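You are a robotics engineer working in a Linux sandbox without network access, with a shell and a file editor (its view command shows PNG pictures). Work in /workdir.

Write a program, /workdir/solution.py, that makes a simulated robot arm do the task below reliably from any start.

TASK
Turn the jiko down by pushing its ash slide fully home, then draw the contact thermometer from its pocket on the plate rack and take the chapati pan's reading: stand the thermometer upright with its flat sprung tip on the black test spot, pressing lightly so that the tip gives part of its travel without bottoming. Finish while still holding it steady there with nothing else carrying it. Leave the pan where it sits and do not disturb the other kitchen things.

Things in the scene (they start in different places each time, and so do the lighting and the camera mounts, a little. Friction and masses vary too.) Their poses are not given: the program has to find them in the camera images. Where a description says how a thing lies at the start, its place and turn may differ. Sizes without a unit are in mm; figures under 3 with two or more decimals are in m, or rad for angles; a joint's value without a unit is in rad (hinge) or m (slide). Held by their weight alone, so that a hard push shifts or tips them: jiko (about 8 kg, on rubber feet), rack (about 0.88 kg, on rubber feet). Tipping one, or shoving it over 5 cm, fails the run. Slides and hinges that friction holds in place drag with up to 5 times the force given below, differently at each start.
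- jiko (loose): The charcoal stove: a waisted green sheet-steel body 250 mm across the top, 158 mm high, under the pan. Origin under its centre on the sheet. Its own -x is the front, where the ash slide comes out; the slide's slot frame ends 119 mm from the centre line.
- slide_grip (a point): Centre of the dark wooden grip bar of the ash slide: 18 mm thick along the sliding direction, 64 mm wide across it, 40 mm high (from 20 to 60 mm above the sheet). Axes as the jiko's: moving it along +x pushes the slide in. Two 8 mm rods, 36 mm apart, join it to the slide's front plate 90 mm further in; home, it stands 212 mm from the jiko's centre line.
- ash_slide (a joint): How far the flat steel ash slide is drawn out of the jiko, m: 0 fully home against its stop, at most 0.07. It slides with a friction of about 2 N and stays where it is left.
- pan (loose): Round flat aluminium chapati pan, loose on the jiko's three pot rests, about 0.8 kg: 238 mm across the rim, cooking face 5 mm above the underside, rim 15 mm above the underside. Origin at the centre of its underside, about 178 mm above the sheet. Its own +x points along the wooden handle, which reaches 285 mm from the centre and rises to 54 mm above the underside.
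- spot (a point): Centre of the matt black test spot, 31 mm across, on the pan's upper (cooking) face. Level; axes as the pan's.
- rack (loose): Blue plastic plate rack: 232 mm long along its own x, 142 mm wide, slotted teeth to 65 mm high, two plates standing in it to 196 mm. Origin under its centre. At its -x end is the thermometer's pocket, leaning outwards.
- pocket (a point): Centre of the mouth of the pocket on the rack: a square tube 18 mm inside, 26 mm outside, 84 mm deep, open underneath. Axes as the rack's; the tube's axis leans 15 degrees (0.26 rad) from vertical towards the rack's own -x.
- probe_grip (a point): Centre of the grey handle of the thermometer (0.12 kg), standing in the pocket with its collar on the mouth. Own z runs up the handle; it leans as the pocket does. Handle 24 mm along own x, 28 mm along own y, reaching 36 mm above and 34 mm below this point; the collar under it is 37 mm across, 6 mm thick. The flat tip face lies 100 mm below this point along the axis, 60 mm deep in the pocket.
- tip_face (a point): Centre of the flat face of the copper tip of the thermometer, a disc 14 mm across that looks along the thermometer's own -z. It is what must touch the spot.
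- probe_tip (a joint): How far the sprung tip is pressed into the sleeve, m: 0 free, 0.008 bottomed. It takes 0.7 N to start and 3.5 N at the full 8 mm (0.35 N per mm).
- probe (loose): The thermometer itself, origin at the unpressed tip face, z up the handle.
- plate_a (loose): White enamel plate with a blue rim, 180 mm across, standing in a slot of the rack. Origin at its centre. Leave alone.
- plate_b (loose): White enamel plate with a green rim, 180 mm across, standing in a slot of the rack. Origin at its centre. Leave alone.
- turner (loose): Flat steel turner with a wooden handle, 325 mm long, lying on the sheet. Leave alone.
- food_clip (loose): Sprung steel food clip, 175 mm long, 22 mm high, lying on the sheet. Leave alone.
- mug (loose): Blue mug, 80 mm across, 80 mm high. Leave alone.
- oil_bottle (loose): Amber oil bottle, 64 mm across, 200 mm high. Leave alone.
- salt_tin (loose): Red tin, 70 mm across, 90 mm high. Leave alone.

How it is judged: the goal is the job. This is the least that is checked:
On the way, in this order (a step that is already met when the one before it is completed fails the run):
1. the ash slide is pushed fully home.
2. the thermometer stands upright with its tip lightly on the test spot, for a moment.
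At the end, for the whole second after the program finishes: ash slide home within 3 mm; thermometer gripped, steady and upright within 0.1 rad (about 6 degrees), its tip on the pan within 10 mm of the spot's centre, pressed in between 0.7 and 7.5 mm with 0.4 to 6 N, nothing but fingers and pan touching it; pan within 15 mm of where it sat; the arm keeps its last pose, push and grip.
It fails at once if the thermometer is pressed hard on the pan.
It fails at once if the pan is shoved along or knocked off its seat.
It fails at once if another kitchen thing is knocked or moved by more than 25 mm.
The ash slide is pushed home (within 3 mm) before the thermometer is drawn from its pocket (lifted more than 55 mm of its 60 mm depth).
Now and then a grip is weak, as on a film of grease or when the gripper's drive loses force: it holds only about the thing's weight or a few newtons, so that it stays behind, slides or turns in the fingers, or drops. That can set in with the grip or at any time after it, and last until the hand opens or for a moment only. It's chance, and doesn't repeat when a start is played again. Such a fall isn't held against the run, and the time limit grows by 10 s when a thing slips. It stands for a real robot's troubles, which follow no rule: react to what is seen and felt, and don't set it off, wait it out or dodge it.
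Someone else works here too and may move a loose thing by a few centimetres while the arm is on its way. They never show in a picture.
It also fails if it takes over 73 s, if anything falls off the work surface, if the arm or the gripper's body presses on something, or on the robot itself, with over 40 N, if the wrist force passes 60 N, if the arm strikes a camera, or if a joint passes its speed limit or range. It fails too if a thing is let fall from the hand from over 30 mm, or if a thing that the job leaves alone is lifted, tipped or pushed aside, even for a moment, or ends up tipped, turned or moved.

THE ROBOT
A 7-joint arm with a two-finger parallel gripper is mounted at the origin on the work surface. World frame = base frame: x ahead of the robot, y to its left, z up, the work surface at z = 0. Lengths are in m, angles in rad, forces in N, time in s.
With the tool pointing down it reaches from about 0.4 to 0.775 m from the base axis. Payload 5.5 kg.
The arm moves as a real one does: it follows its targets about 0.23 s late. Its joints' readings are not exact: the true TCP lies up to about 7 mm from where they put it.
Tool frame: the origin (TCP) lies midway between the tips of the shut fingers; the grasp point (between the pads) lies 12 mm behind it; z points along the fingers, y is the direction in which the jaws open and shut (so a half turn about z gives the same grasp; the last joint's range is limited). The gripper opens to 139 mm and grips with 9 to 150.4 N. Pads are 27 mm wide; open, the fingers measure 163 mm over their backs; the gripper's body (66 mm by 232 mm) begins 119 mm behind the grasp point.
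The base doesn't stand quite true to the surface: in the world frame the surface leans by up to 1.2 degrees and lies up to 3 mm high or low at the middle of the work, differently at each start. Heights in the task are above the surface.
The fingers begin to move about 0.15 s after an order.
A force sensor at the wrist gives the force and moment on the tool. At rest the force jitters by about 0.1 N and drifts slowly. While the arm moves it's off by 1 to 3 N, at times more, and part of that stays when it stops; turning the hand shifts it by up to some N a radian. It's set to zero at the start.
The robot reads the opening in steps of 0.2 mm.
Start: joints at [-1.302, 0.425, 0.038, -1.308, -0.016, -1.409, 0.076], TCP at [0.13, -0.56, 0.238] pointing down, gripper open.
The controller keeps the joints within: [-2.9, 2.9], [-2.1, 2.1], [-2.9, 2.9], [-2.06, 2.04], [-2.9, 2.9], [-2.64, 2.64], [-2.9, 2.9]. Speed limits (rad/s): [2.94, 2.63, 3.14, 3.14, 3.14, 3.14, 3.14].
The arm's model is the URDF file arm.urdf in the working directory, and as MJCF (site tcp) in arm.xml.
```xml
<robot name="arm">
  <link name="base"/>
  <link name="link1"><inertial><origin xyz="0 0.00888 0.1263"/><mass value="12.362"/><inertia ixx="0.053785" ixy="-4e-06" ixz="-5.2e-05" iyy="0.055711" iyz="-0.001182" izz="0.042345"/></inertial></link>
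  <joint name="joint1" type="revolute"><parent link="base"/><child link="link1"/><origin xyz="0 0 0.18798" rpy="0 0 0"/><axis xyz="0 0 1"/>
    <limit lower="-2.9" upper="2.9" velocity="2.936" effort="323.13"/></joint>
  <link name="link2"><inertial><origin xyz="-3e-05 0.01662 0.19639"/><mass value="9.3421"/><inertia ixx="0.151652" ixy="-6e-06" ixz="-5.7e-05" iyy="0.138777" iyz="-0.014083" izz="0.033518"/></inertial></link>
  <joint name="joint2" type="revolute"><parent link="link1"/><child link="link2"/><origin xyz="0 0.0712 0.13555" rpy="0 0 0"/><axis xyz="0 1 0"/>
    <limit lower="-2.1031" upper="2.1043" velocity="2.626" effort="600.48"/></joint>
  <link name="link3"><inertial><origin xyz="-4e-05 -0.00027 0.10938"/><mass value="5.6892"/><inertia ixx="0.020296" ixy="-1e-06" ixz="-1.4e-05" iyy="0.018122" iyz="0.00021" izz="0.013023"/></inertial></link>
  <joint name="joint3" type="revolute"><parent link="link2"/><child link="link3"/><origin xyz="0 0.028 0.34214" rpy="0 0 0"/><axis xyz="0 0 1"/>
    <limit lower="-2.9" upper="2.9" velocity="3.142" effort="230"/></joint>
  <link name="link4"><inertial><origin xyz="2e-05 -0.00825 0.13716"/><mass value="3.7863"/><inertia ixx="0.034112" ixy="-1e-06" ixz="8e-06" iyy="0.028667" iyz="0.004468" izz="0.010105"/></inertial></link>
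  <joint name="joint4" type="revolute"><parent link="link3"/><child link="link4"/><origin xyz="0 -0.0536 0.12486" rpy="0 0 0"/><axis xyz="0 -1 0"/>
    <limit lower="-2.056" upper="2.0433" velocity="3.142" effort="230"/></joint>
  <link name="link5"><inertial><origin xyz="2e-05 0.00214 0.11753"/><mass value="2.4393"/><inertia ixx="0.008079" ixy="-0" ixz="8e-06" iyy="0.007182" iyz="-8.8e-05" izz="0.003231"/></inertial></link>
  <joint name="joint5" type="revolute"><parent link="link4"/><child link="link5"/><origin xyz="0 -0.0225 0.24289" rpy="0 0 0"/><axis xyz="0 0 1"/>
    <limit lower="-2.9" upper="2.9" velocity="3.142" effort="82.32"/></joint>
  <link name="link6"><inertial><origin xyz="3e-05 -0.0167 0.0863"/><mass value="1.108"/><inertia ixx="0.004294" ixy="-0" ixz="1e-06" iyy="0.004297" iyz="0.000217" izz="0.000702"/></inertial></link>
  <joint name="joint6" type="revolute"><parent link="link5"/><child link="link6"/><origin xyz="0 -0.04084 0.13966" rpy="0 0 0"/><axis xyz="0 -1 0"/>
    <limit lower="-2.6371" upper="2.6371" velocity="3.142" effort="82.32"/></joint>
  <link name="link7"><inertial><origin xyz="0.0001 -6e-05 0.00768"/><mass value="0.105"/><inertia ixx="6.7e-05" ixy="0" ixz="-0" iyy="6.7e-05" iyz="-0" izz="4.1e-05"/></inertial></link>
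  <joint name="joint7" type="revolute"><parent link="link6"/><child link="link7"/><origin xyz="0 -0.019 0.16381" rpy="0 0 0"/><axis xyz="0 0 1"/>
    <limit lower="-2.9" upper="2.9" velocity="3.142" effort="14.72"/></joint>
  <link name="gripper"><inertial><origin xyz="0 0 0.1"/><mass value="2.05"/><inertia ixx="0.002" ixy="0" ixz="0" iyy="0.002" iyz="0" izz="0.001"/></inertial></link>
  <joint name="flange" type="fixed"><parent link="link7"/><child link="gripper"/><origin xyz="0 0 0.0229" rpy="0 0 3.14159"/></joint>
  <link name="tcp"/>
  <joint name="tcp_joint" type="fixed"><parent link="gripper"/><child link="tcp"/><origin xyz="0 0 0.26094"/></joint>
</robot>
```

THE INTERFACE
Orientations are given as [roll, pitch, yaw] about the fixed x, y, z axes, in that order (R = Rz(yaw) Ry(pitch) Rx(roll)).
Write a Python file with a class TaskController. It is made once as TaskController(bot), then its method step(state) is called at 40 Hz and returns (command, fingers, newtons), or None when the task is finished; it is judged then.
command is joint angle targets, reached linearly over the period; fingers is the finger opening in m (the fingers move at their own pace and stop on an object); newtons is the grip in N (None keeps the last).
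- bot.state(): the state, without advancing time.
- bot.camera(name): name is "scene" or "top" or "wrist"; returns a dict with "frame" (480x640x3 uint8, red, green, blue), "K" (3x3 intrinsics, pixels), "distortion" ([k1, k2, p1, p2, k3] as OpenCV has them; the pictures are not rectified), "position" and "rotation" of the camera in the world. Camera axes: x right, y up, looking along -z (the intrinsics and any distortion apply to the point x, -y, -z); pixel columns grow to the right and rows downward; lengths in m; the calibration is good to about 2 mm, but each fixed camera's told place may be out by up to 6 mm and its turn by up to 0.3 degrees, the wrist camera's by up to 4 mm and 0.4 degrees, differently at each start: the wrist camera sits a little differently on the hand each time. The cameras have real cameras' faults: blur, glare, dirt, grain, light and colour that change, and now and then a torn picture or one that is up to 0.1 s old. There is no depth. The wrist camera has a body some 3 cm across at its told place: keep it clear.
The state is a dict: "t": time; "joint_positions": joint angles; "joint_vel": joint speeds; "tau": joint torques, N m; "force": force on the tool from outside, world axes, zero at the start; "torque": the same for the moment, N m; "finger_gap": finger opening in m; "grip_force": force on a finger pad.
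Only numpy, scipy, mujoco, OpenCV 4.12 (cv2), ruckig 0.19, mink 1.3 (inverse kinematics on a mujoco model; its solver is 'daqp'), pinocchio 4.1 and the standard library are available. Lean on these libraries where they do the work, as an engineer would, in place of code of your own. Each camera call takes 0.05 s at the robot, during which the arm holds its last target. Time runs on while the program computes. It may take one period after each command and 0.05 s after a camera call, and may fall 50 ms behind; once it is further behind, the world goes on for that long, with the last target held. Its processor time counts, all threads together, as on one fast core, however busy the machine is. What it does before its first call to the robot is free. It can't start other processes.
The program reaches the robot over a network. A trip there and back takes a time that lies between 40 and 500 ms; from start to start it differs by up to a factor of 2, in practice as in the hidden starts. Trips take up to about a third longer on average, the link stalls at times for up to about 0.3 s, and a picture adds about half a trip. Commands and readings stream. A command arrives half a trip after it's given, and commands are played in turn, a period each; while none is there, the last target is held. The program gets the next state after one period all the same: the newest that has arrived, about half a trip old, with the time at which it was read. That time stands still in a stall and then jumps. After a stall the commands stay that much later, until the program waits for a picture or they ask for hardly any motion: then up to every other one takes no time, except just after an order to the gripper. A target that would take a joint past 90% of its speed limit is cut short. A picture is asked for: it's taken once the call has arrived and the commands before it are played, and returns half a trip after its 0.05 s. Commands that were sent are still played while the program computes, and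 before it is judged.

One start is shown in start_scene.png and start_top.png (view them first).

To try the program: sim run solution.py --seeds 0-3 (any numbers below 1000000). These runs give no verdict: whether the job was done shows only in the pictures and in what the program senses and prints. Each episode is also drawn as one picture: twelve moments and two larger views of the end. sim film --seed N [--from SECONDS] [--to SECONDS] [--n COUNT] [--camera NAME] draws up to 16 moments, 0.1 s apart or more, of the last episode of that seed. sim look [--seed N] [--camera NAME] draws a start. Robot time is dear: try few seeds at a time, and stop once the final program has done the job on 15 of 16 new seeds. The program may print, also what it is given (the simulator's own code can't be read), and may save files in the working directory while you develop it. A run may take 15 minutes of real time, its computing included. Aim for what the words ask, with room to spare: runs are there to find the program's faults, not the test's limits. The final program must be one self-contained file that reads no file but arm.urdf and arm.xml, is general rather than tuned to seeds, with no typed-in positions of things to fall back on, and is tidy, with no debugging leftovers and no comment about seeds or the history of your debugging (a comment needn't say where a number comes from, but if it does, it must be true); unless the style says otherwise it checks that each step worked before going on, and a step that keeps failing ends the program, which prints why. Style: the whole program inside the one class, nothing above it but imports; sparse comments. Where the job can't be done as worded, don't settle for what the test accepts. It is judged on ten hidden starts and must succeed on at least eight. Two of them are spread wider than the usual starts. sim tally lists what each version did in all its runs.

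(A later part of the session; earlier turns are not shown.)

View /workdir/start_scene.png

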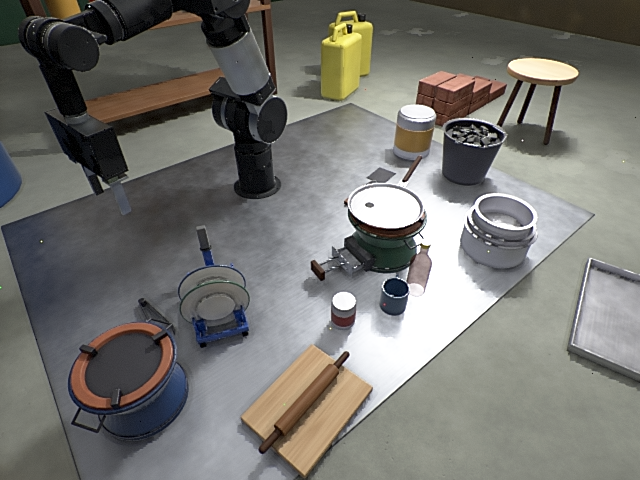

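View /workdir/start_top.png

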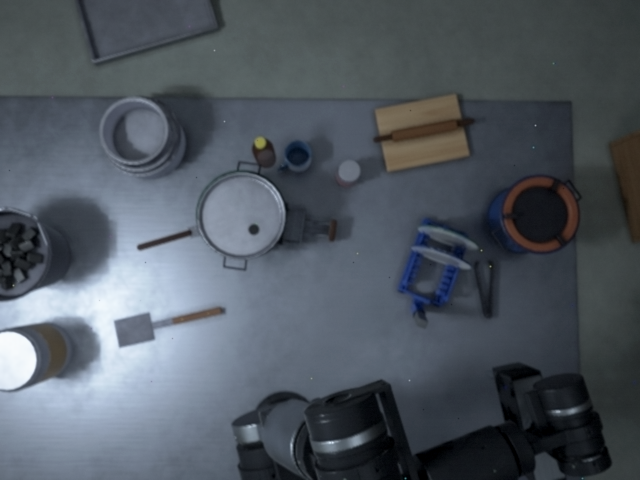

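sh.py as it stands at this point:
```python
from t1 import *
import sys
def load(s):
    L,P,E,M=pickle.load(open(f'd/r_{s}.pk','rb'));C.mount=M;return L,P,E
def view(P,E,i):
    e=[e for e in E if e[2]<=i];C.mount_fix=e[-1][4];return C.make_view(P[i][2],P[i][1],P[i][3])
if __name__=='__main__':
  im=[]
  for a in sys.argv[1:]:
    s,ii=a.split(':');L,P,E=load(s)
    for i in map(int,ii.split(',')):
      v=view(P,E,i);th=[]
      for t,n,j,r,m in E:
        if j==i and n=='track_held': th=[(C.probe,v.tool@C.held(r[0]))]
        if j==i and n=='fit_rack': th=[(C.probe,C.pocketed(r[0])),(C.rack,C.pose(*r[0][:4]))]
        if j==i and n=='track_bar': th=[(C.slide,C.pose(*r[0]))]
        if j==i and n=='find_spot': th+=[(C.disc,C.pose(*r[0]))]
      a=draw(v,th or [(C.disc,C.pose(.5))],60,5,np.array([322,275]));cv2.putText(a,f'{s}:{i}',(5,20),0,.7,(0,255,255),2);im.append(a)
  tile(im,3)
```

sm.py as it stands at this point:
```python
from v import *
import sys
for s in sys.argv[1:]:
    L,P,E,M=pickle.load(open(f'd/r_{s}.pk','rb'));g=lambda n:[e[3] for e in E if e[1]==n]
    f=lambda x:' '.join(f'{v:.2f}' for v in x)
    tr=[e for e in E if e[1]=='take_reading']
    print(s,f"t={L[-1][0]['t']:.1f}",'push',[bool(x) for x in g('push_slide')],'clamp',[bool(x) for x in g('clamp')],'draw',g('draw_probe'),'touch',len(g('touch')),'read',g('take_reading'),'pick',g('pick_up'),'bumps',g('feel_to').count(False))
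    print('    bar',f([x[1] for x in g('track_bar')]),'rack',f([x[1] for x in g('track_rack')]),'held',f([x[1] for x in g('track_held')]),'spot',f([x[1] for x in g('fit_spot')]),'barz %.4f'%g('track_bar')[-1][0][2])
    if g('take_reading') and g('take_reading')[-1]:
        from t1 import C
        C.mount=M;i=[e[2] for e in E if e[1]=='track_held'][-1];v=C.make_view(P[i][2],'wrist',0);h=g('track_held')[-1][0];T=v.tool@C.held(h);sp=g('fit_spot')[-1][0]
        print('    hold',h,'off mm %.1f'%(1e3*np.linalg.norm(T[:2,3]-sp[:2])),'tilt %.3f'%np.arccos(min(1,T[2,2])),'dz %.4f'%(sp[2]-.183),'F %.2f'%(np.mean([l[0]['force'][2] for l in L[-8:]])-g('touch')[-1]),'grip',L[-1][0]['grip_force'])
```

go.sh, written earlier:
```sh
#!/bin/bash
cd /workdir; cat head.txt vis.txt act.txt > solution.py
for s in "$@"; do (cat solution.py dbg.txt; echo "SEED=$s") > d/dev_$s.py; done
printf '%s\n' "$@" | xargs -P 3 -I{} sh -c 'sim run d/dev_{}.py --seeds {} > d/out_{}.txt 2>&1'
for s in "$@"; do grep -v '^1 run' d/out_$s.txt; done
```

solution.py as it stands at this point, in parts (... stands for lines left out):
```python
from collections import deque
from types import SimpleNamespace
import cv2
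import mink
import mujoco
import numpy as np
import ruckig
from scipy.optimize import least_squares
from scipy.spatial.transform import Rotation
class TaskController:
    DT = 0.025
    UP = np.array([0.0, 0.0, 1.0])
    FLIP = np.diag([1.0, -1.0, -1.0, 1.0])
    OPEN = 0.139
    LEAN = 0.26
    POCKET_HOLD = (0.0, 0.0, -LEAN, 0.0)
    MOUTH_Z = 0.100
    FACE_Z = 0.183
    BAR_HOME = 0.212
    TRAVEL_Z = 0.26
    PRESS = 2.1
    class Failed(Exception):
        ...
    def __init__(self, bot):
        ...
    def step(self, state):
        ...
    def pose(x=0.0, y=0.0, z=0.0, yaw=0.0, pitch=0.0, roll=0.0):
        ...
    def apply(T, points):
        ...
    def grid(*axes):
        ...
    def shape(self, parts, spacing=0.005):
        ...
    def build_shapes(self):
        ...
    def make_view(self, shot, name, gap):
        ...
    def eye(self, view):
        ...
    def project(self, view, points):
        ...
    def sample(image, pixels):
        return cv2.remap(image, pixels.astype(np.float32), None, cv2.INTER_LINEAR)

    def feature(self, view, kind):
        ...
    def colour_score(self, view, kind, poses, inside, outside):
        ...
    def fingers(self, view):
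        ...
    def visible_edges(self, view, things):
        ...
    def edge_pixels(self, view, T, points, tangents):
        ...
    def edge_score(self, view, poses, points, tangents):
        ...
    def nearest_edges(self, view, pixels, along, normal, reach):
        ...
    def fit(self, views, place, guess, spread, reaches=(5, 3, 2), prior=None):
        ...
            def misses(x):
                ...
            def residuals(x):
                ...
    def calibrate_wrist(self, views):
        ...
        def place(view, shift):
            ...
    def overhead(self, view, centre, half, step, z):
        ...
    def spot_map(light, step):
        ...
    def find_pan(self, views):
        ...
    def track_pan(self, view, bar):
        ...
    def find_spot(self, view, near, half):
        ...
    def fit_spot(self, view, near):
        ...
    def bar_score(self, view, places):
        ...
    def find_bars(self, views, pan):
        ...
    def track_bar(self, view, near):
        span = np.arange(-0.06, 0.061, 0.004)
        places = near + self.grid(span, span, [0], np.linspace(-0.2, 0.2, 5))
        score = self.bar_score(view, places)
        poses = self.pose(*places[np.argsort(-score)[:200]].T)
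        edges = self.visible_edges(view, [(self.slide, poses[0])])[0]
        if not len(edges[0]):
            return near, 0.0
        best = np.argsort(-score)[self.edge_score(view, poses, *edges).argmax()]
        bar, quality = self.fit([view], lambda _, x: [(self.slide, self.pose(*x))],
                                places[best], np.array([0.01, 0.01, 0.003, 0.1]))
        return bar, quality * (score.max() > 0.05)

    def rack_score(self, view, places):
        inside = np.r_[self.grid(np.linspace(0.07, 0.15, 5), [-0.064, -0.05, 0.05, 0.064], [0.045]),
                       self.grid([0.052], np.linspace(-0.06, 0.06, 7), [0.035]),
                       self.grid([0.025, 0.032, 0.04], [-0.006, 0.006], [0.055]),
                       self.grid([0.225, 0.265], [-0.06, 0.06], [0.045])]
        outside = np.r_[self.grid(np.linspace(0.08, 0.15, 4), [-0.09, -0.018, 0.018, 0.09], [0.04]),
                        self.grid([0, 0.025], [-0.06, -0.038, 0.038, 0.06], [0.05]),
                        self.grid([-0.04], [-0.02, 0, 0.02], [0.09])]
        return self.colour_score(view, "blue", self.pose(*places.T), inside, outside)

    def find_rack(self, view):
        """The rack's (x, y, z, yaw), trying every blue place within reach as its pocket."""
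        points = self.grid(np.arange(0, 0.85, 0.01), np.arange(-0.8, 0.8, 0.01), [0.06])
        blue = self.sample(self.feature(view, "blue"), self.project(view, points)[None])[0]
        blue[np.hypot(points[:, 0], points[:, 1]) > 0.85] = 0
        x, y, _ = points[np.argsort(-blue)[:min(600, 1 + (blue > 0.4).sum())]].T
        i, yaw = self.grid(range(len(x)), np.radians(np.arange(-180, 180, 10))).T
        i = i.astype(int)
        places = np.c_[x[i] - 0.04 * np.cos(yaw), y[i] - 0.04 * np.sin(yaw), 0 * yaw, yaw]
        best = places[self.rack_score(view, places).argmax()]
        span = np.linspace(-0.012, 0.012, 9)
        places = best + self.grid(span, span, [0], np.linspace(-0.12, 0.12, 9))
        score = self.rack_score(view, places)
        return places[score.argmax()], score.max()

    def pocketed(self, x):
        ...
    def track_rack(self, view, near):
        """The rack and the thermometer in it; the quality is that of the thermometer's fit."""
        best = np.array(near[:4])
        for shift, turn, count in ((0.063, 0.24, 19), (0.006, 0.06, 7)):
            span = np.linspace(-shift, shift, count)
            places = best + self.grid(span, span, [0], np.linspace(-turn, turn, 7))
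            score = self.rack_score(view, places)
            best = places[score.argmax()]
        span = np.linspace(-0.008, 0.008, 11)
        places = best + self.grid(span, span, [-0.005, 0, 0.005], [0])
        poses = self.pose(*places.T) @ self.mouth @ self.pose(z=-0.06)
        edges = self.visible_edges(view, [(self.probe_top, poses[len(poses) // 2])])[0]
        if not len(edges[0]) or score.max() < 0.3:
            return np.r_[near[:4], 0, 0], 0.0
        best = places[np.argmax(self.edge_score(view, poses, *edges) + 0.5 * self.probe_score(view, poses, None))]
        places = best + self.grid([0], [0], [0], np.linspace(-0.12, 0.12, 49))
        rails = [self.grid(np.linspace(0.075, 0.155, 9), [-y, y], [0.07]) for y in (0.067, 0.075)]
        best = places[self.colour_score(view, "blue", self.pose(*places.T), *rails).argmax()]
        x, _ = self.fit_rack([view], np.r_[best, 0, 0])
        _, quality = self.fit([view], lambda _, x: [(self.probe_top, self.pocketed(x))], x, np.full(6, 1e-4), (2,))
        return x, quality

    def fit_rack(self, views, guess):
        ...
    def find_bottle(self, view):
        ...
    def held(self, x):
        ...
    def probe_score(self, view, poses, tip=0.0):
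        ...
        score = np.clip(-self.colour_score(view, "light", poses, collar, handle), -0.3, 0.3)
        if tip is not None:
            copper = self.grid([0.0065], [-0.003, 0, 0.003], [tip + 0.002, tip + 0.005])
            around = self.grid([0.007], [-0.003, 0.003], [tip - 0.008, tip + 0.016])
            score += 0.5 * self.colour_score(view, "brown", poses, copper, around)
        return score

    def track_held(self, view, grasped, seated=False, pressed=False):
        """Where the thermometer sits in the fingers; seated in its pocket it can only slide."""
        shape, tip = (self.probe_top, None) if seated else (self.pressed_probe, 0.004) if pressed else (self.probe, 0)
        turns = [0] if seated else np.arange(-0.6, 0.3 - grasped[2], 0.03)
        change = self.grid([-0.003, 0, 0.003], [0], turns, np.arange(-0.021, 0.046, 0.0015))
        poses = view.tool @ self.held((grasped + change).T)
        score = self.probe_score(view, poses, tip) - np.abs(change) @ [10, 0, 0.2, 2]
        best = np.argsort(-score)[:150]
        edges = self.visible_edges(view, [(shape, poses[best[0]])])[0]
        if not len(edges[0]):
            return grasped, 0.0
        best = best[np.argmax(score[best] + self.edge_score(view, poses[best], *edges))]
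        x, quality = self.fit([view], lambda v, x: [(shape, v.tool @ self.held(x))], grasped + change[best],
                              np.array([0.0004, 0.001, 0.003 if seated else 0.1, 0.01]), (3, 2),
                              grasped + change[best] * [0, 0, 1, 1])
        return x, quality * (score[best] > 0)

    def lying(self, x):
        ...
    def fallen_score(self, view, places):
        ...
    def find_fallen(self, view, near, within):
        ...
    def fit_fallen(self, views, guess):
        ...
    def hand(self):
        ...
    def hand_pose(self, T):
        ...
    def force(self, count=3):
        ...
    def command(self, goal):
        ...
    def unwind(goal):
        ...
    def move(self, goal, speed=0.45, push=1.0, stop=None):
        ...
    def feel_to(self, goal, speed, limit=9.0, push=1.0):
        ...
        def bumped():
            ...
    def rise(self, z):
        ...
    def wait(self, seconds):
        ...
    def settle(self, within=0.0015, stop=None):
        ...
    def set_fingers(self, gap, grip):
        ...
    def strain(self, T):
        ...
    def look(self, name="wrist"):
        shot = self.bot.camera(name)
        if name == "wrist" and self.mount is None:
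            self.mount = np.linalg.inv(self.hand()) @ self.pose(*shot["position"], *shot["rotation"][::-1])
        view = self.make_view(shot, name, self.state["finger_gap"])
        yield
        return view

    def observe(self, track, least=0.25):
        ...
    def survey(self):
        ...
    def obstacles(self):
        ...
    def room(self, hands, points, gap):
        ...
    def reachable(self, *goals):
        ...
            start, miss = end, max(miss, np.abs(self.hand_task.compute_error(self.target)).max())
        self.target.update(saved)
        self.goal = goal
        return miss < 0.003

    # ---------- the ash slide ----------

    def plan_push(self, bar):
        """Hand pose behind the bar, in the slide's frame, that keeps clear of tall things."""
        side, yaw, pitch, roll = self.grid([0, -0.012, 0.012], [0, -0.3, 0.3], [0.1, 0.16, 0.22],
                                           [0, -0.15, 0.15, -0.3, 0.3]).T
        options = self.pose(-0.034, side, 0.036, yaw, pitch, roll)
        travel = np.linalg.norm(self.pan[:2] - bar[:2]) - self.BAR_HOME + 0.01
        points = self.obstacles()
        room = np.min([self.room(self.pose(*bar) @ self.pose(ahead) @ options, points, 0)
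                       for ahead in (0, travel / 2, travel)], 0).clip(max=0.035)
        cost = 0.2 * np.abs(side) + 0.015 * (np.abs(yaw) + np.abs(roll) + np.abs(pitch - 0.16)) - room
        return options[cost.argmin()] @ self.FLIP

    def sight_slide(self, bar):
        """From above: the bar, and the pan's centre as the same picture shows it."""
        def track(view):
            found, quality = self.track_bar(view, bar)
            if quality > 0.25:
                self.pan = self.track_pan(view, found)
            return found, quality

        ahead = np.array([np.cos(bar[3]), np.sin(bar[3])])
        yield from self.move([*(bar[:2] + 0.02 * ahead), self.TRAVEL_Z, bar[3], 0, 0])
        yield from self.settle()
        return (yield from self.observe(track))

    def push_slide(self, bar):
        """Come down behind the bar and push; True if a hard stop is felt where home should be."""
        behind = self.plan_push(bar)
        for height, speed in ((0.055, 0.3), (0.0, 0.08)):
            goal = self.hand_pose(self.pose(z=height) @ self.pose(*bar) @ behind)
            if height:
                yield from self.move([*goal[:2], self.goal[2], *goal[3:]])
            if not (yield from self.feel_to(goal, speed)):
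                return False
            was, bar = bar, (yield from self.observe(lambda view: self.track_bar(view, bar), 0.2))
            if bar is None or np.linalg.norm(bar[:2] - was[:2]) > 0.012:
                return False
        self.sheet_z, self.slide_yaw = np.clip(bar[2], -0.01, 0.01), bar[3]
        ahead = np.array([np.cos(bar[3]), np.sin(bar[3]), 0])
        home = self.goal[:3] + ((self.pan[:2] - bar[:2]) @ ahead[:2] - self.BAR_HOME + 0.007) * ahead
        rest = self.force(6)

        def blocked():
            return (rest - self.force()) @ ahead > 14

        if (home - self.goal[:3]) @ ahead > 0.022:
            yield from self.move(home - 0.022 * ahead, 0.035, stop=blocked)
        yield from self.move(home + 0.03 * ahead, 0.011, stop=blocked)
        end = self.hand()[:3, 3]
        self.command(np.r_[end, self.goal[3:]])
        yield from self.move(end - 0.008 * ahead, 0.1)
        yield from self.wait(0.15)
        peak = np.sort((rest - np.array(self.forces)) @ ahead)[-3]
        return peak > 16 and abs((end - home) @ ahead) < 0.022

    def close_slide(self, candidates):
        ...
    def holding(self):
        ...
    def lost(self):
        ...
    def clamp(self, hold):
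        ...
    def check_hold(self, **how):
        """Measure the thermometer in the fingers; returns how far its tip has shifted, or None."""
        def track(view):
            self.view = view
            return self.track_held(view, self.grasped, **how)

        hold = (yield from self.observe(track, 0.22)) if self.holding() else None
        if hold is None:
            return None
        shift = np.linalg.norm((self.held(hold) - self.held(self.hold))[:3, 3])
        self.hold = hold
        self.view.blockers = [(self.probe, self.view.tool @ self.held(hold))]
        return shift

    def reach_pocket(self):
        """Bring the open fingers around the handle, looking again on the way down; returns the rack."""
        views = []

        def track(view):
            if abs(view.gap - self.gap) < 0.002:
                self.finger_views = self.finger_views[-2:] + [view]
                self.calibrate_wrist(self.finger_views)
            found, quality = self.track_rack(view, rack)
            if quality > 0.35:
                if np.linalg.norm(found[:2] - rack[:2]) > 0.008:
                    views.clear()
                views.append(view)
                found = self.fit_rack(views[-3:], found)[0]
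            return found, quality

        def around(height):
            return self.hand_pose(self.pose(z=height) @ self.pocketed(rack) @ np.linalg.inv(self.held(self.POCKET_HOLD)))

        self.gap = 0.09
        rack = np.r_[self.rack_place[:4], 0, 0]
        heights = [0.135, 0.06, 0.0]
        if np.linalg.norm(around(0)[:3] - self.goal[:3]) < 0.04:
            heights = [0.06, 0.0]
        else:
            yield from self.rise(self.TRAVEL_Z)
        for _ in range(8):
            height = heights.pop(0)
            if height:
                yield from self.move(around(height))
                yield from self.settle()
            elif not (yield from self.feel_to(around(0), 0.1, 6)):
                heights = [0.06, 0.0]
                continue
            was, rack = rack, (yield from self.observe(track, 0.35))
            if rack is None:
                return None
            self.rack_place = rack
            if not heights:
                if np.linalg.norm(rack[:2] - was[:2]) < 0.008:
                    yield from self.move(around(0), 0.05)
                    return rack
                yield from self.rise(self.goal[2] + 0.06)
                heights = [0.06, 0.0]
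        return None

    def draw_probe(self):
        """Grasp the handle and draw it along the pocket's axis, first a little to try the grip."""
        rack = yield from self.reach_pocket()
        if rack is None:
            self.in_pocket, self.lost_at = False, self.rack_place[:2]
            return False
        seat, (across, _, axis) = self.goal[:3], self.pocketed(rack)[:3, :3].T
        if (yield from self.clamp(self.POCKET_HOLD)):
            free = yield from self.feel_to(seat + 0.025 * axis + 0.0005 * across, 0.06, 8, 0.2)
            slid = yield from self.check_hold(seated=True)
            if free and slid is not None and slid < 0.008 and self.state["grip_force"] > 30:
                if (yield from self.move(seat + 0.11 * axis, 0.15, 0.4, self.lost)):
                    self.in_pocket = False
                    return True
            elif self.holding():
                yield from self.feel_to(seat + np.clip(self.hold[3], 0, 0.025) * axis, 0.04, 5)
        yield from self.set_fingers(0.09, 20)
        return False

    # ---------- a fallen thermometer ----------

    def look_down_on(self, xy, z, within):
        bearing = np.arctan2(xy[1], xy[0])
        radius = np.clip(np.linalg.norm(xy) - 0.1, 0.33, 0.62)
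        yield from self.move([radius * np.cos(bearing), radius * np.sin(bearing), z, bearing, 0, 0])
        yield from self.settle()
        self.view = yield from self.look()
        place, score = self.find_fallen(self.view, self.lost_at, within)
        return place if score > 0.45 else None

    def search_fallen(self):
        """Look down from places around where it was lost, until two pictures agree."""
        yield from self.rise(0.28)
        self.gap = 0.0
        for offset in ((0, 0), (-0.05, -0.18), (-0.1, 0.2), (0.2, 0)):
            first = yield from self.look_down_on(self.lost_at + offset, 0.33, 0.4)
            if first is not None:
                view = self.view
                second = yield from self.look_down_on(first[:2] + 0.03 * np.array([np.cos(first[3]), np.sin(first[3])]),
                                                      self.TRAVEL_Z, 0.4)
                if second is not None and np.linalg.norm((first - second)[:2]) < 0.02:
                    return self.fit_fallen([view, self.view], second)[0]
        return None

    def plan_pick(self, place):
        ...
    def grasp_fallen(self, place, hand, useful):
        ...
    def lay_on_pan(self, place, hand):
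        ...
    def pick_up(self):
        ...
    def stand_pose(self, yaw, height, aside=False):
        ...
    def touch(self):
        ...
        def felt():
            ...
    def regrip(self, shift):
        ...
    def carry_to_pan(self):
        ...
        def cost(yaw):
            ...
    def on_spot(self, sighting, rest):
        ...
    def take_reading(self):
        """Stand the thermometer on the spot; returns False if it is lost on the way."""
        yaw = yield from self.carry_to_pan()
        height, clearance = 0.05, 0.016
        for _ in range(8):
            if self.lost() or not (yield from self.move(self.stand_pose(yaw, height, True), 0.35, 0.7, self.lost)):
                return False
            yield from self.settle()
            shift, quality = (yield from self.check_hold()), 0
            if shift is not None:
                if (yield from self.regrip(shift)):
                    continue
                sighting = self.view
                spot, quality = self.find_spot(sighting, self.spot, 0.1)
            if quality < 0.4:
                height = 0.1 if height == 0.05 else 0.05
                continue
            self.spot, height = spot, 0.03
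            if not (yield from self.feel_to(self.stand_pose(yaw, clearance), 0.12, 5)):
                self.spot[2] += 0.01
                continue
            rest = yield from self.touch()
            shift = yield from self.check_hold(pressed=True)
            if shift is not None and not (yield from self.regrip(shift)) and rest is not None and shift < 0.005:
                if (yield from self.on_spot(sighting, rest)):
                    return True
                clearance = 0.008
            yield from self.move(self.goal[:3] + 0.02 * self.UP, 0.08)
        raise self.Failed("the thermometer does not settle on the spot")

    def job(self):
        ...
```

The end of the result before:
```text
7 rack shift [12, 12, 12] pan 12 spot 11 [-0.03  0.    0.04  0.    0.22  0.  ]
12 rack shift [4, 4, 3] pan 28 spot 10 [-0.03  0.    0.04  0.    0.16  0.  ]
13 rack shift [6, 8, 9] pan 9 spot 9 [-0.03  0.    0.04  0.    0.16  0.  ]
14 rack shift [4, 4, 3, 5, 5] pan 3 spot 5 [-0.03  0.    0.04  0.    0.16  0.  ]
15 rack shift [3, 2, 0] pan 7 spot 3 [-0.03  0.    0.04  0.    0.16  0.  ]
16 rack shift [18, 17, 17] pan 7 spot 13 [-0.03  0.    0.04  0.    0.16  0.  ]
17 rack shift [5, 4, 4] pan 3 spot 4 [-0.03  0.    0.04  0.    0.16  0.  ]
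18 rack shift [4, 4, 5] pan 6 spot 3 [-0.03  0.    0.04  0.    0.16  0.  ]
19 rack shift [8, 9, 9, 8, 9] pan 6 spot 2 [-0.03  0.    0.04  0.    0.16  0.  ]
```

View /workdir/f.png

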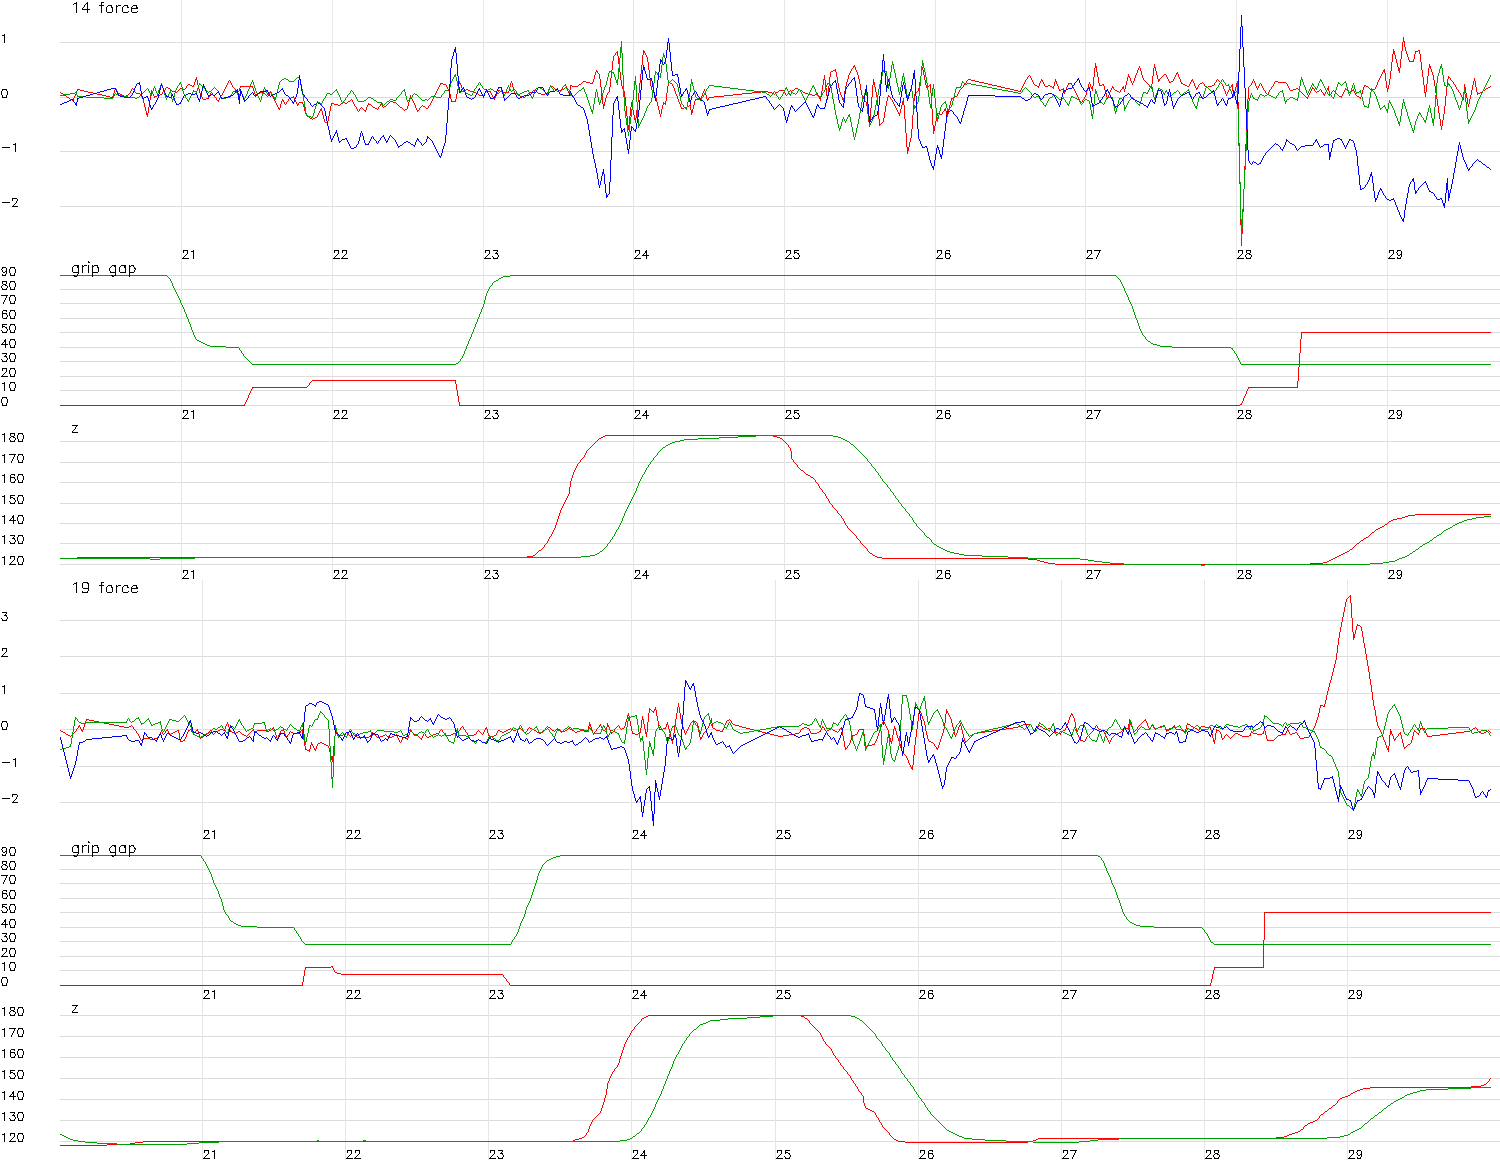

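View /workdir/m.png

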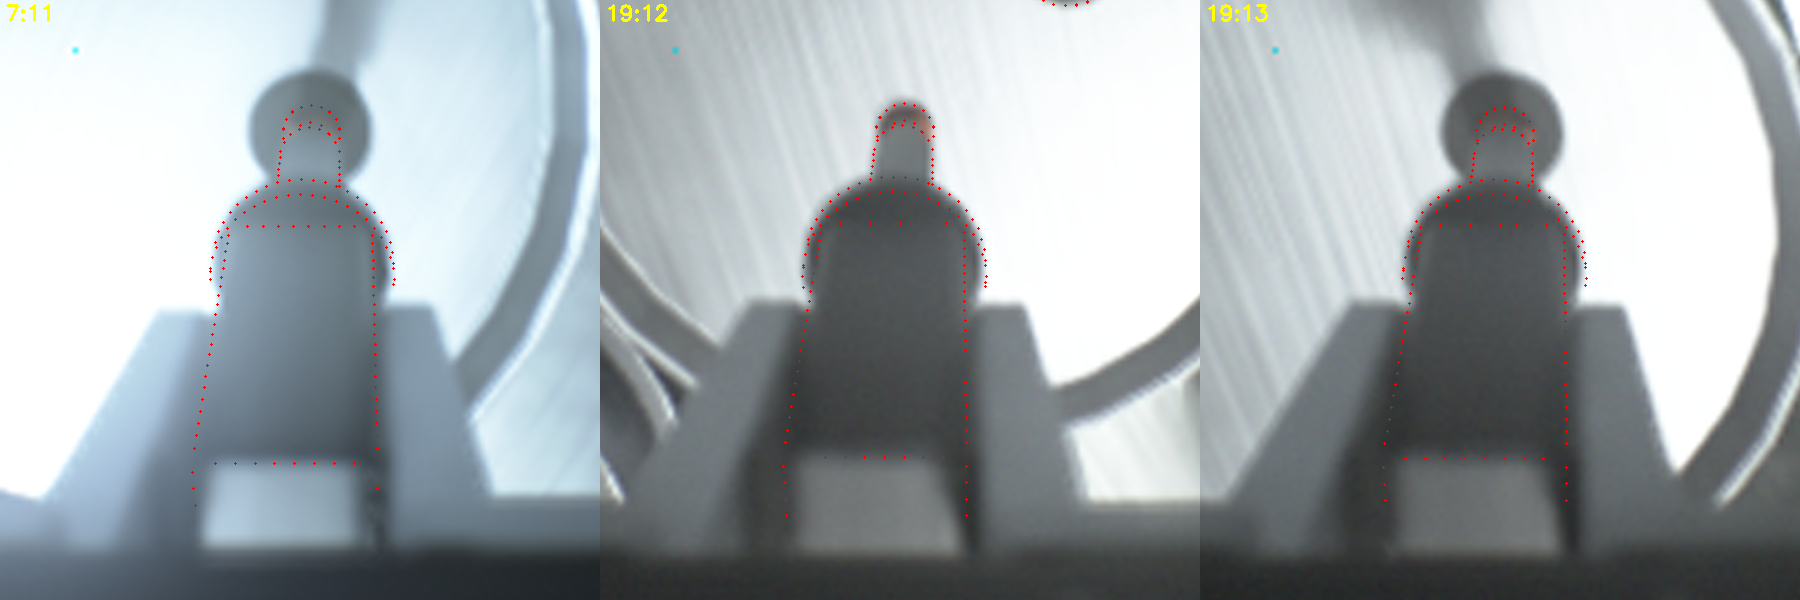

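```bash
cd /workdir; cat > t8.py <<'E'
from sh import *
im=[]
for s in [1,2,3,5,6,7,8,10,11,12,13,14,15,16,17,18,19,0]:
  L,P,E=load(s);tb=[e for e in E if e[1]=='track_bar'][:3];bar=tb[2][3][0];a=np.array([np.cos(bar[3]),np.sin(bar[3]),0])
  t1=[e[0] for e in E if e[1]=='push_slide'][0];l=[x[0] for x in L if tb[2][0]<=x[0]['t']<t1+.3];f=np.array([(l[0]['force']-x['force'])@a for x in l]);p=np.array([fk(x['joint_positions'])[0]@a for x in l])
  true=p[np.argmax(f>14)]-p[np.argmax(f>1.5)];pan=[e[3] for e in E if e[1]=='track_pan'][0]
  out=[]
  ext=np.arange(0,.085,.001)
  for e in tb[:3]:
    v=view(P,E,e[2]);T=C.pose(*e[3][0])@C.pose(ext+.093);ys=[-.055,-.03,0,.03,.055]
    sc=-C.colour_score(v,'light',T,C.grid([.004,.008,.012],ys,[.07]),C.grid([-.004,-.008,-.012],ys,[.07]));out.append(f'{1e3*(ext[sc.argmax()]-true):4.0f} ({sc.max():.2f})')
  print(s,'true %.0f'%(1e3*true),'pan err %.0f'%(1e3*((pan[:2]-bar[:2])@a[:2]-.212-true)),*out)
  im.append(cv2.resize(P[tb[1][2]][2]['frame'][:280,180:460,::-1],None,fx=1.1,fy=1.1))
tile(im,6)
E
python3 t8.py
```

View /workdir/m.png

```text
1 true 44 pan err -5   -9 (0.30)   40 (2.73)   16 (4.25)
2 true 34 pan err -4   29 (0.15)   50 (5.58)   27 (4.58)
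3 true 35 pan err 5    2 (0.36)   49 (4.20)   29 (3.88)
5 true 27 pan err 1   -7 (0.25)   52 (5.28)   32 (4.05)
6 true 60 pan err 3   -1 (0.45)   20 (4.07)    0 (4.63)
7 true 50 pan err -5   -6 (0.29)   24 (4.33)    8 (4.36)
8 true 55 pan err 0   -1 (0.46)   29 (2.58)    5 (4.52)
10 true 42 pan err -6  -19 (0.15)   42 (4.79)   23 (4.25)
11 true 30 pan err 14    1 (0.54)   54 (4.28)   34 (4.42)
12 true 37 pan err -2   -5 (0.53)   47 (3.79)   17 (3.73)
13 true 34 pan err -6  -10 (0.11)   48 (5.28)   29 (4.01)
14 true 48 pan err 5   -1 (0.34)   30 (4.40)   24 (4.35)
15 true 46 pan err 9   -3 (0.53)   33 (4.09)   13 (3.55)
16 true 47 pan err -6   -3 (0.33)   35 (4.01)   11 (4.14)
17 true 37 pan err 5   -2 (0.24)   37 (3.97)   22 (3.90)
18 true 59 pan err 3    0 (0.21)   25 (4.28)    0 (4.59)
19 true 36 pan err 3   -4 (0.19)   48 (4.28)   30 (4.01)
0 true 50 pan err -10  -11 (0.16)   32 (4.72)   11 (4.64)
```

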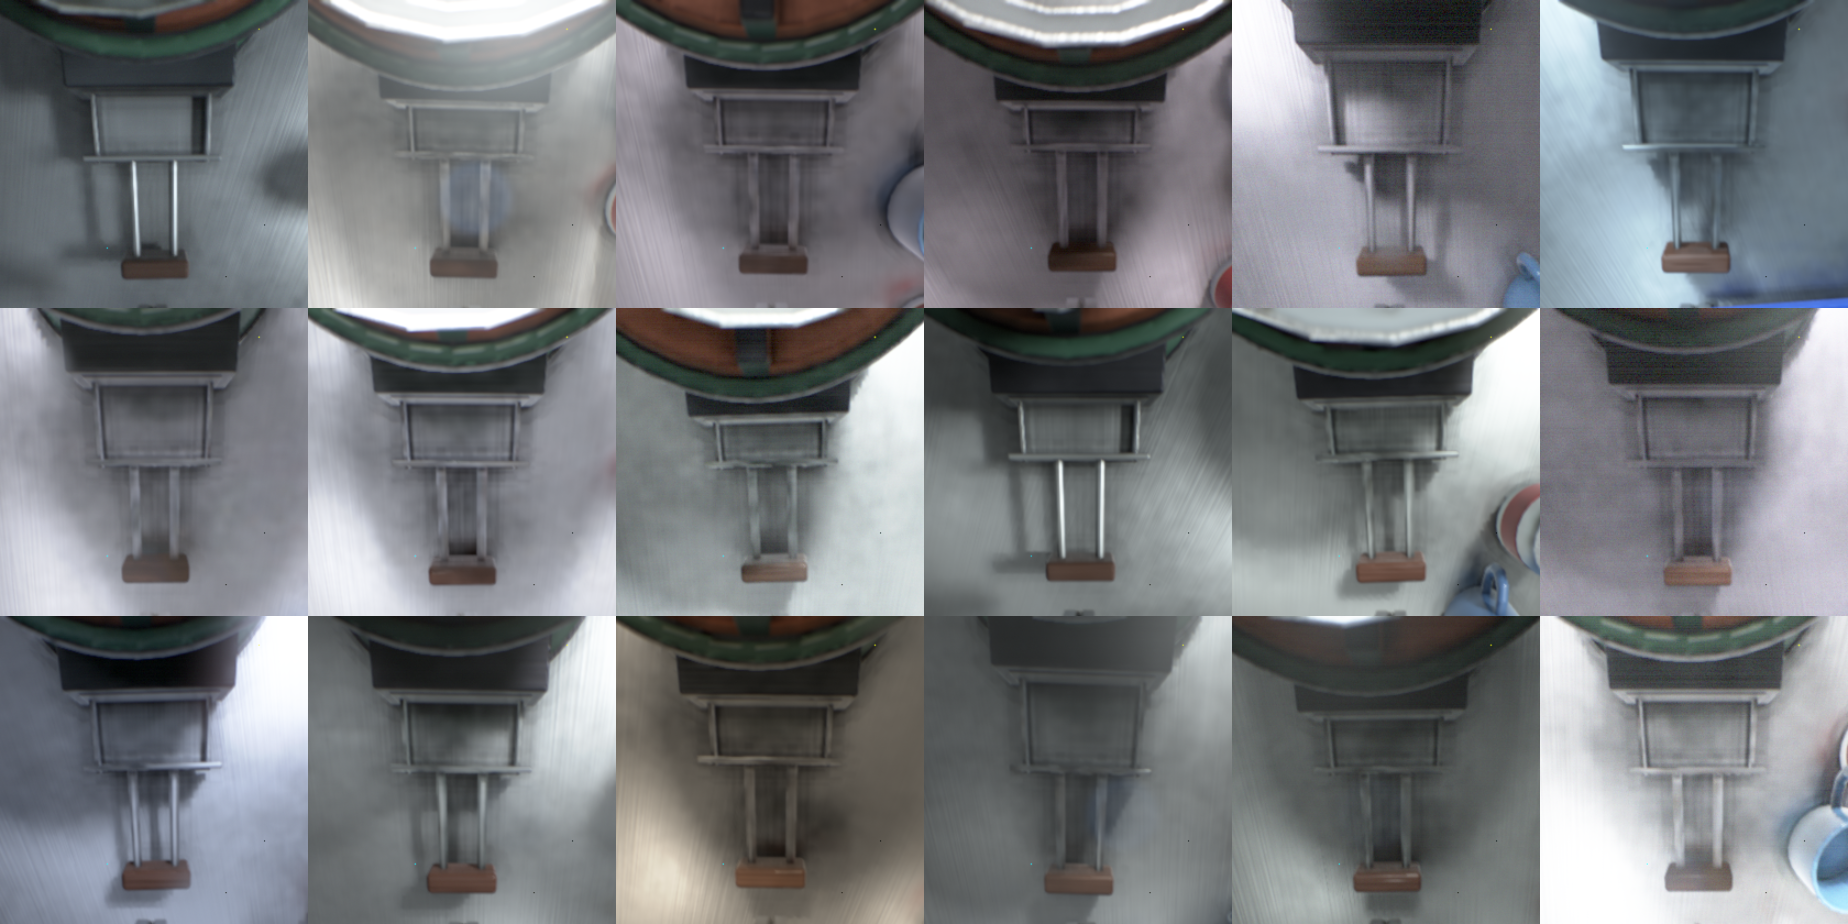

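```bash
cd /workdir; sed -i 's/None, cv2.INTER_LINEAR)/None, cv2.INTER_LINEAR,\n                         borderMode=cv2.BORDER_REPLICATE)/' vis.txt; sed -i 's/\[.004,.008,.012\]/[.002,.005,.008]/; s/\[-.004,-.008,-.012\]/[-.002,-.004]/; s/np.arange(0,.085/np.arange(0.004,.076/' t8.py; python3 t8.py
```

```text
1 true 44 pan err -5   -8 (0.29)   -9 (0.41)  -10 (0.43)
2 true 34 pan err -4   24 (0.13)   -5 (0.12)   -5 (0.40)
3 true 35 pan err 5   -0 (0.48)   -0 (0.86)   -0 (0.82)
5 true 27 pan err 1   -2 (0.30)   -3 (0.72)   -1 (0.95)
6 true 60 pan err 3   -1 (0.53)   -2 (0.48)   -6 (0.34)
7 true 50 pan err -5   -2 (0.41)   -4 (0.70)   -4 (0.65)
8 true 55 pan err 0   -2 (0.64)   -0 (0.71)   -1 (0.60)
10 true 42 pan err -6  -19 (0.11)    0 (0.82)   -2 (0.68)
11 true 30 pan err 14   -1 (0.49)   -3 (0.90)   -2 (0.92)
12 true 37 pan err -2   -3 (0.39)   -3 (0.45)   -5 (0.42)
13 true 34 pan err -6   -6 (0.08)   -2 (0.81)   -3 (0.74)
14 true 48 pan err 5   -2 (0.46)   -8 (0.54)   -3 (0.49)
15 true 46 pan err 9   -3 (0.50)   -2 (0.92)   -2 (0.88)
16 true 47 pan err -6   -2 (0.49)   -1 (0.64)   -2 (0.46)
17 true 37 pan err 5    2 (0.23)   -1 (0.70)   -3 (0.65)
18 true 59 pan err 3   -1 (0.22)   -2 (0.23)   -5 (0.19)
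19 true 36 pan err 3   -3 (0.19)   -2 (0.42)   -3 (0.61)
0 true 50 pan err -10   -3 (0.26)   -6 (0.60)   -7 (0.54)
```

```bash
cd /workdir; python3 - <<'E'
s=open('vis.txt').read()
s=s.replace('''    def rack_score(''','''    def slide_travel(self, view, bar, rough):
        """How far the slide is out, from its plate to the dark top of the slot's frame."""
        travels = np.clip(rough + np.arange(-0.025, 0.025, 0.001), 0, 0.072)
        across = np.linspace(-0.055, 0.055, 5)
        score = self.colour_score(view, "light", self.pose(*bar) @ self.pose(0.093 + travels),
                                  self.grid([-0.002, -0.004], across, [0.07]),
                                  self.grid([0.002, 0.005, 0.008], across, [0.07]))
        return travels[score.argmax()] if score.max() > 0.1 else rough

    def rack_score(''')
s=s.replace("def track_held(self, view, grasped, seated","def track_held(self, view, near, seated")
a=s.index("    def track_held");b=s.index("    def lying")
t=s[a:b].replace("grasped","near").replace("        best = np.argsort(-score)[:150]\n","        unmoved = np.all(np.abs(change) < [0.001, 1, 0.04, 0.004], axis=1)\n        best = np.r_[np.argsort(-score)[:150], np.flatnonzero(unmoved)]\n").replace("np.arange(-0.6, 0.3 - near[2], 0.03)","np.arange(-0.6, 0.3 - near[2], 0.03)").replace("(score[best] > 0)","(score[best] > -0.05)")
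s=s[:a]+t+s[b:]
open('vis.txt','w').write(s)
s=open('act.txt').read()
s=s.replace("self.track_held(view, self.grasped, **how)","self.track_held(view, np.r_[self.grasped[:2], self.hold[2:]], **how)")
s=s.replace('''        def track(view):
            self.view = view
            return self.track_held(view, np.r_[self.grasped[:2], self.hold[2:]], **how)

        hold = (yield from self.observe(track, 0.22)) if self.holding() else None
''','''        if self.lost():
            return None
        near = np.r_[self.grasped[:2], self.hold[2:]]
        hold = yield from self.observe(lambda view: self.track_held(view, near, **how), 0.22)
''')
s=s.replace('''        view = self.make_view(shot, name, self.state["finger_gap"])
        yield
        return view''','''        self.view = self.make_view(shot, name, self.state["finger_gap"])
        yield
        return self.view''').replace('''        self.view = yield from self.look()
        place, score = self.find_fallen(self.view, self.lost_at, within)''','''        place, score = self.find_fallen((yield from self.look()), self.lost_at, 0.4)''').replace("def look_down_on(self, xy, z, within)","def look_down_on(self, xy, z)").replace("offset, 0.33, 0.4)","offset, 0.33)")
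s=s.replace('''                view = self.view
                second = yield from self.look_down_on(first[:2] + 0.03 * np.array([np.cos(first[3]), np.sin(first[3])]),
                                                      self.TRAVEL_Z, 0.4)
''','''                view, middle = self.view, self.apply(self.lying(first), [0, 0, 0.07])[0]
                second = yield from self.look_down_on(middle[:2], self.TRAVEL_Z)
''')
a=s.index("    def sight_slide");b=s.index("        ahead = np.array([np.cos(bar[3]), np.sin(bar[3]), 0])\n        home")
s=s[:a]+'''    def sight_slide(self, near):
        """Look at the slide from above, and again at the things around it; returns the bar or None."""
        ahead = np.array([np.cos(near[3]), np.sin(near[3])])
        yield from self.move([*(near[:2] + 0.02 * ahead), self.TRAVEL_Z, near[3], 0, 0])
        yield from self.settle()
        bar = yield from self.observe(lambda view: self.track_bar(view, near), 0.3)
        if bar is not None:
            self.pan = self.track_pan(self.view, bar)
            top = yield from self.look("top")
            (rack, score), bottle = self.find_rack(top), self.find_bottle(top)
            self.rack_place = rack if score > 0.8 else self.rack_place
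            self.bottle = self.bottle if bottle is None else bottle
        return bar

    def push_slide(self, bar):
        """Come down behind the bar and push; True if a hard stop is felt where home should be."""
        travel = np.linalg.norm(self.pan[:2] - bar[:2]) - self.BAR_HOME
        behind = self.plan_push(bar, travel)
        for height, speed in ((0.055, 0.3), (0.0, 0.08)):
            goal = self.hand_pose(self.pose(z=height) @ self.pose(*bar) @ behind)
            if height:
                yield from self.move([*goal[:2], self.goal[2], *goal[3:]])
            if not (yield from self.feel_to(goal, speed)):
                return False
            was, bar = bar, (yield from self.observe(lambda view: self.track_bar(view, bar), 0.2))
            if bar is None or np.linalg.norm(bar[:2] - was[:2]) > 0.012:
                return False
            if height:
                travel = self.slide_travel(self.view, bar, travel)
        self.sheet_z, self.slide_yaw = np.clip(bar[2], -0.01, 0.01), bar[3]
'''+s[b:]
s=s.replace("home = self.goal[:3] + ((self.pan[:2] - bar[:2]) @ ahead[:2] - self.BAR_HOME + 0.007) * ahead","home = self.goal[:3] + (travel + 0.009) * ahead")
s=s.replace('''        if (home - self.goal[:3]) @ ahead > 0.022:
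            yield from self.move(home - 0.022 * ahead, 0.035, stop=blocked)
        yield from self.move(home + 0.03 * ahead, 0.011''','''        if travel > 0.01:
            yield from self.move(home - 0.016 * ahead, 0.035, stop=blocked)
        yield from self.move(home + 0.03 * ahead, 0.01''').replace("@ ahead) < 0.022","@ ahead) < 0.018")
s=s.replace("def plan_push(self, bar):","def plan_push(self, bar, travel):").replace("        travel = np.linalg.norm(self.pan[:2] - bar[:2]) - self.BAR_HOME + 0.01\n","").replace("for ahead in (0, travel / 2, travel)]","for ahead in np.linspace(0, travel + 0.01, 3)]")
a=s.index("    def reach_pocket");b=s.index("    def draw_probe")
s=s[:a]+'''    def sight_rack(self, views):
        """Update the rack's place from a new picture and the views before it; returns how far it moved."""
        found = yield from self.observe(lambda view: self.track_rack(view, self.rack_place), 0.33)
        if found is None:
            return None
        if abs(self.view.gap - self.gap) < 0.002:
            self.finger_views = self.finger_views[-2:] + [self.view]
            self.calibrate_wrist(self.finger_views)
        moved = np.linalg.norm(found[:2] - self.rack_place[:2])
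        if moved > 0.008:
            views.clear()
        views.append(self.view)
        self.rack_place = self.fit_rack(views[-3:], found)[0]
        return moved

    def grasp_pose(self, height=0.0, side=0.0):
        probe = self.pose(z=height) @ self.pocketed(self.rack_place) @ self.pose(y=side)
        return self.hand_pose(probe @ np.linalg.inv(self.held(self.POCKET_HOLD)))

    def reach_pocket(self):
        """Bring the open fingers around the handle, looking again on the way down."""
        self.gap = 0.09
        views = []
        if np.linalg.norm(self.grasp_pose()[:3] - self.goal[:3]) > 0.04:
            yield from self.rise(self.TRAVEL_Z)
            for side in (0, 0.05):
                yield from self.move(self.grasp_pose(0.135, side))
                yield from self.settle()
                if (yield from self.sight_rack(views)) is not None:
                    break
            else:
                return False
        for _ in range(3):
            yield from self.move(self.grasp_pose(0.06))
            yield from self.settle()
            yield from self.sight_rack(views)
            if views and (yield from self.feel_to(self.grasp_pose(), 0.1, 6)):
                moved = yield from self.sight_rack(views)
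                if moved is not None and moved < 0.008:
                    yield from self.move(self.grasp_pose(), 0.05)
                    return True
                yield from self.rise(self.goal[2] + 0.06)
        return False

'''+s[b:]
s=s.replace('''        rack = yield from self.reach_pocket()
        if rack is None:
''','''        if not (yield from self.reach_pocket()):
''').replace("self.goal[:3], self.pocketed(rack)[:3, :3].T","self.goal[:3], self.pocketed(self.rack_place)[:3, :3].T")
s=s.replace("height, clearance = 0.05, 0.016","height, clearance = 0.05, 0.019")
open('act.txt','w').write(s)
s=open('vis.txt').read()
s=s.replace('''        return places[score.argmax()], score.max()

    def pocketed''','''        return np.r_[places[score.argmax()], 0, 0], score.max()

    def pocketed''').replace('''"""The rack's (x, y, z, yaw), trying every''','''"""The rack's place, as pocketed() takes it, trying every''').replace("return np.r_[near[:4], 0, 0], 0.0","return near, 0.0")
open('vis.txt','w').write(s)
E
./go.sh 9 20 21 22:1.2 23:2.9 24:-3.2 | grep -v drawn; python3 sm.py 9 20 21 22 23 24
```

```text
seed 9: ran (37.85 s, 0.45 s of it while the program computed)
  peaks (forces smoothed over 0.04 s; joint_speed as a share of its limit): {'wrist_N': 25.99, 'joint_speed': 0.54}
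seed 20: ran (37.17 s, 0.37 s of it while the program computed)
  peaks (forces smoothed over 0.04 s; joint_speed as a share of its limit): {'wrist_N': 24.75, 'joint_speed': 0.4}
seed 21: ran (36.8 s, 0.42 s of it while the program computed)
  peaks (forces smoothed over 0.04 s; joint_speed as a share of its limit): {'wrist_N': 23.52, 'joint_speed': 0.44}
seed 22: stopped at 73.00 s: out of time (73.0 s, 0.73 s of it while the program computed)
  peaks (forces smoothed over 0.04 s; joint_speed as a share of its limit): {'wrist_N': 28.0, 'joint_speed': 0.67}
seed 23: ran (40.86 s, 0.5 s of it while the program computed)
  peaks (forces smoothed over 0.04 s; joint_speed as a share of its limit): {'wrist_N': 25.54, 'joint_speed': 0.41}
seed 24: ran (59.17 s, 0.41 s of it while the program computed)
  peaks (forces smoothed over 0.04 s; joint_speed as a share of its limit): {'wrist_N': 22.25, 'joint_speed': 0.49}
  printed:
    Stopped at 57.1 s: the thermometer does not settle on the spot
9 t=35.8 push [True] clamp [True] draw [True] touch 1 read [True] pick [] bumps 0
    bar 0.62 0.48 0.51 rack 0.68 0.63 0.62 held 0.48 0.53 0.57 spot 0.75 0.98 0.97 barz -0.0044
    hold [-0.      0.0004 -0.2761 -0.0025] off mm 0.4 tilt 0.008 dz 0.0006 F 2.01 grip 49.902741252444685
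20 t=35.1 push [True] clamp [True] draw [True] touch 1 read [True] pick [] bumps 0
    bar 0.62 0.51 0.50 rack 0.84 0.79 0.77 held 0.61 0.67 0.60 spot 0.56 0.99 0.99 barz -0.0054
    hold [-0.      0.0002 -0.2466 -0.0003] off mm 2.0 tilt 0.021 dz -0.0046 F 1.88 grip 49.940305352211
21 t=35.0 push [True] clamp [True] draw [True] touch 1 read [True] pick [] bumps 0
    bar 0.58 0.53 0.54 rack 0.77 0.74 0.74 held 0.52 0.59 0.42 spot 0.70 0.99 0.99 barz -0.0033
    hold [-0.      0.0003 -0.2634 -0.0042] off mm 0.8 tilt 0.009 dz -0.0036 F 2.33 grip 49.99151408672333
22 t=72.9 push [True] clamp [True, True, True] draw [True] touch 1 read [False] pick [np.False_, np.True_] bumps 0
    bar 0.61 0.58 0.43 rack 0.74 0.70 0.72 held 0.49 0.60 0.65 0.60 spot 0.70 0.99 0.94 0.99 barz -0.0092
23 t=38.9 push [True] clamp [True, True] draw [True] touch 1 read [True] pick [] bumps 0
    bar 0.66 0.58 0.48 rack 0.74 0.69 0.70 held 0.61 0.66 0.66 0.58 spot 0.95 0.99 0.99 barz -0.0012
    hold [-0.0001 -0.0009 -0.2819  0.0059] off mm 1.0 tilt 0.006 dz 0.0000 F 2.07 grip 49.90507185459137
24 t=57.1 push [True] clamp [True] draw [True] touch 1 read [] pick [] bumps 0
    bar 0.63 0.53 0.51 rack 0.77 0.76 0.70 held 0.56 0.26 0.16 0.14 0.13 0.22 0.23 0.17 0.18 0.21 0.23 0.17 0.17 0.12 0.27 0.09 0.10 0.11 0.12 0.09 0.12 spot 0.67 0.30 0.39 0.39 0.42 barz 0.0006
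```

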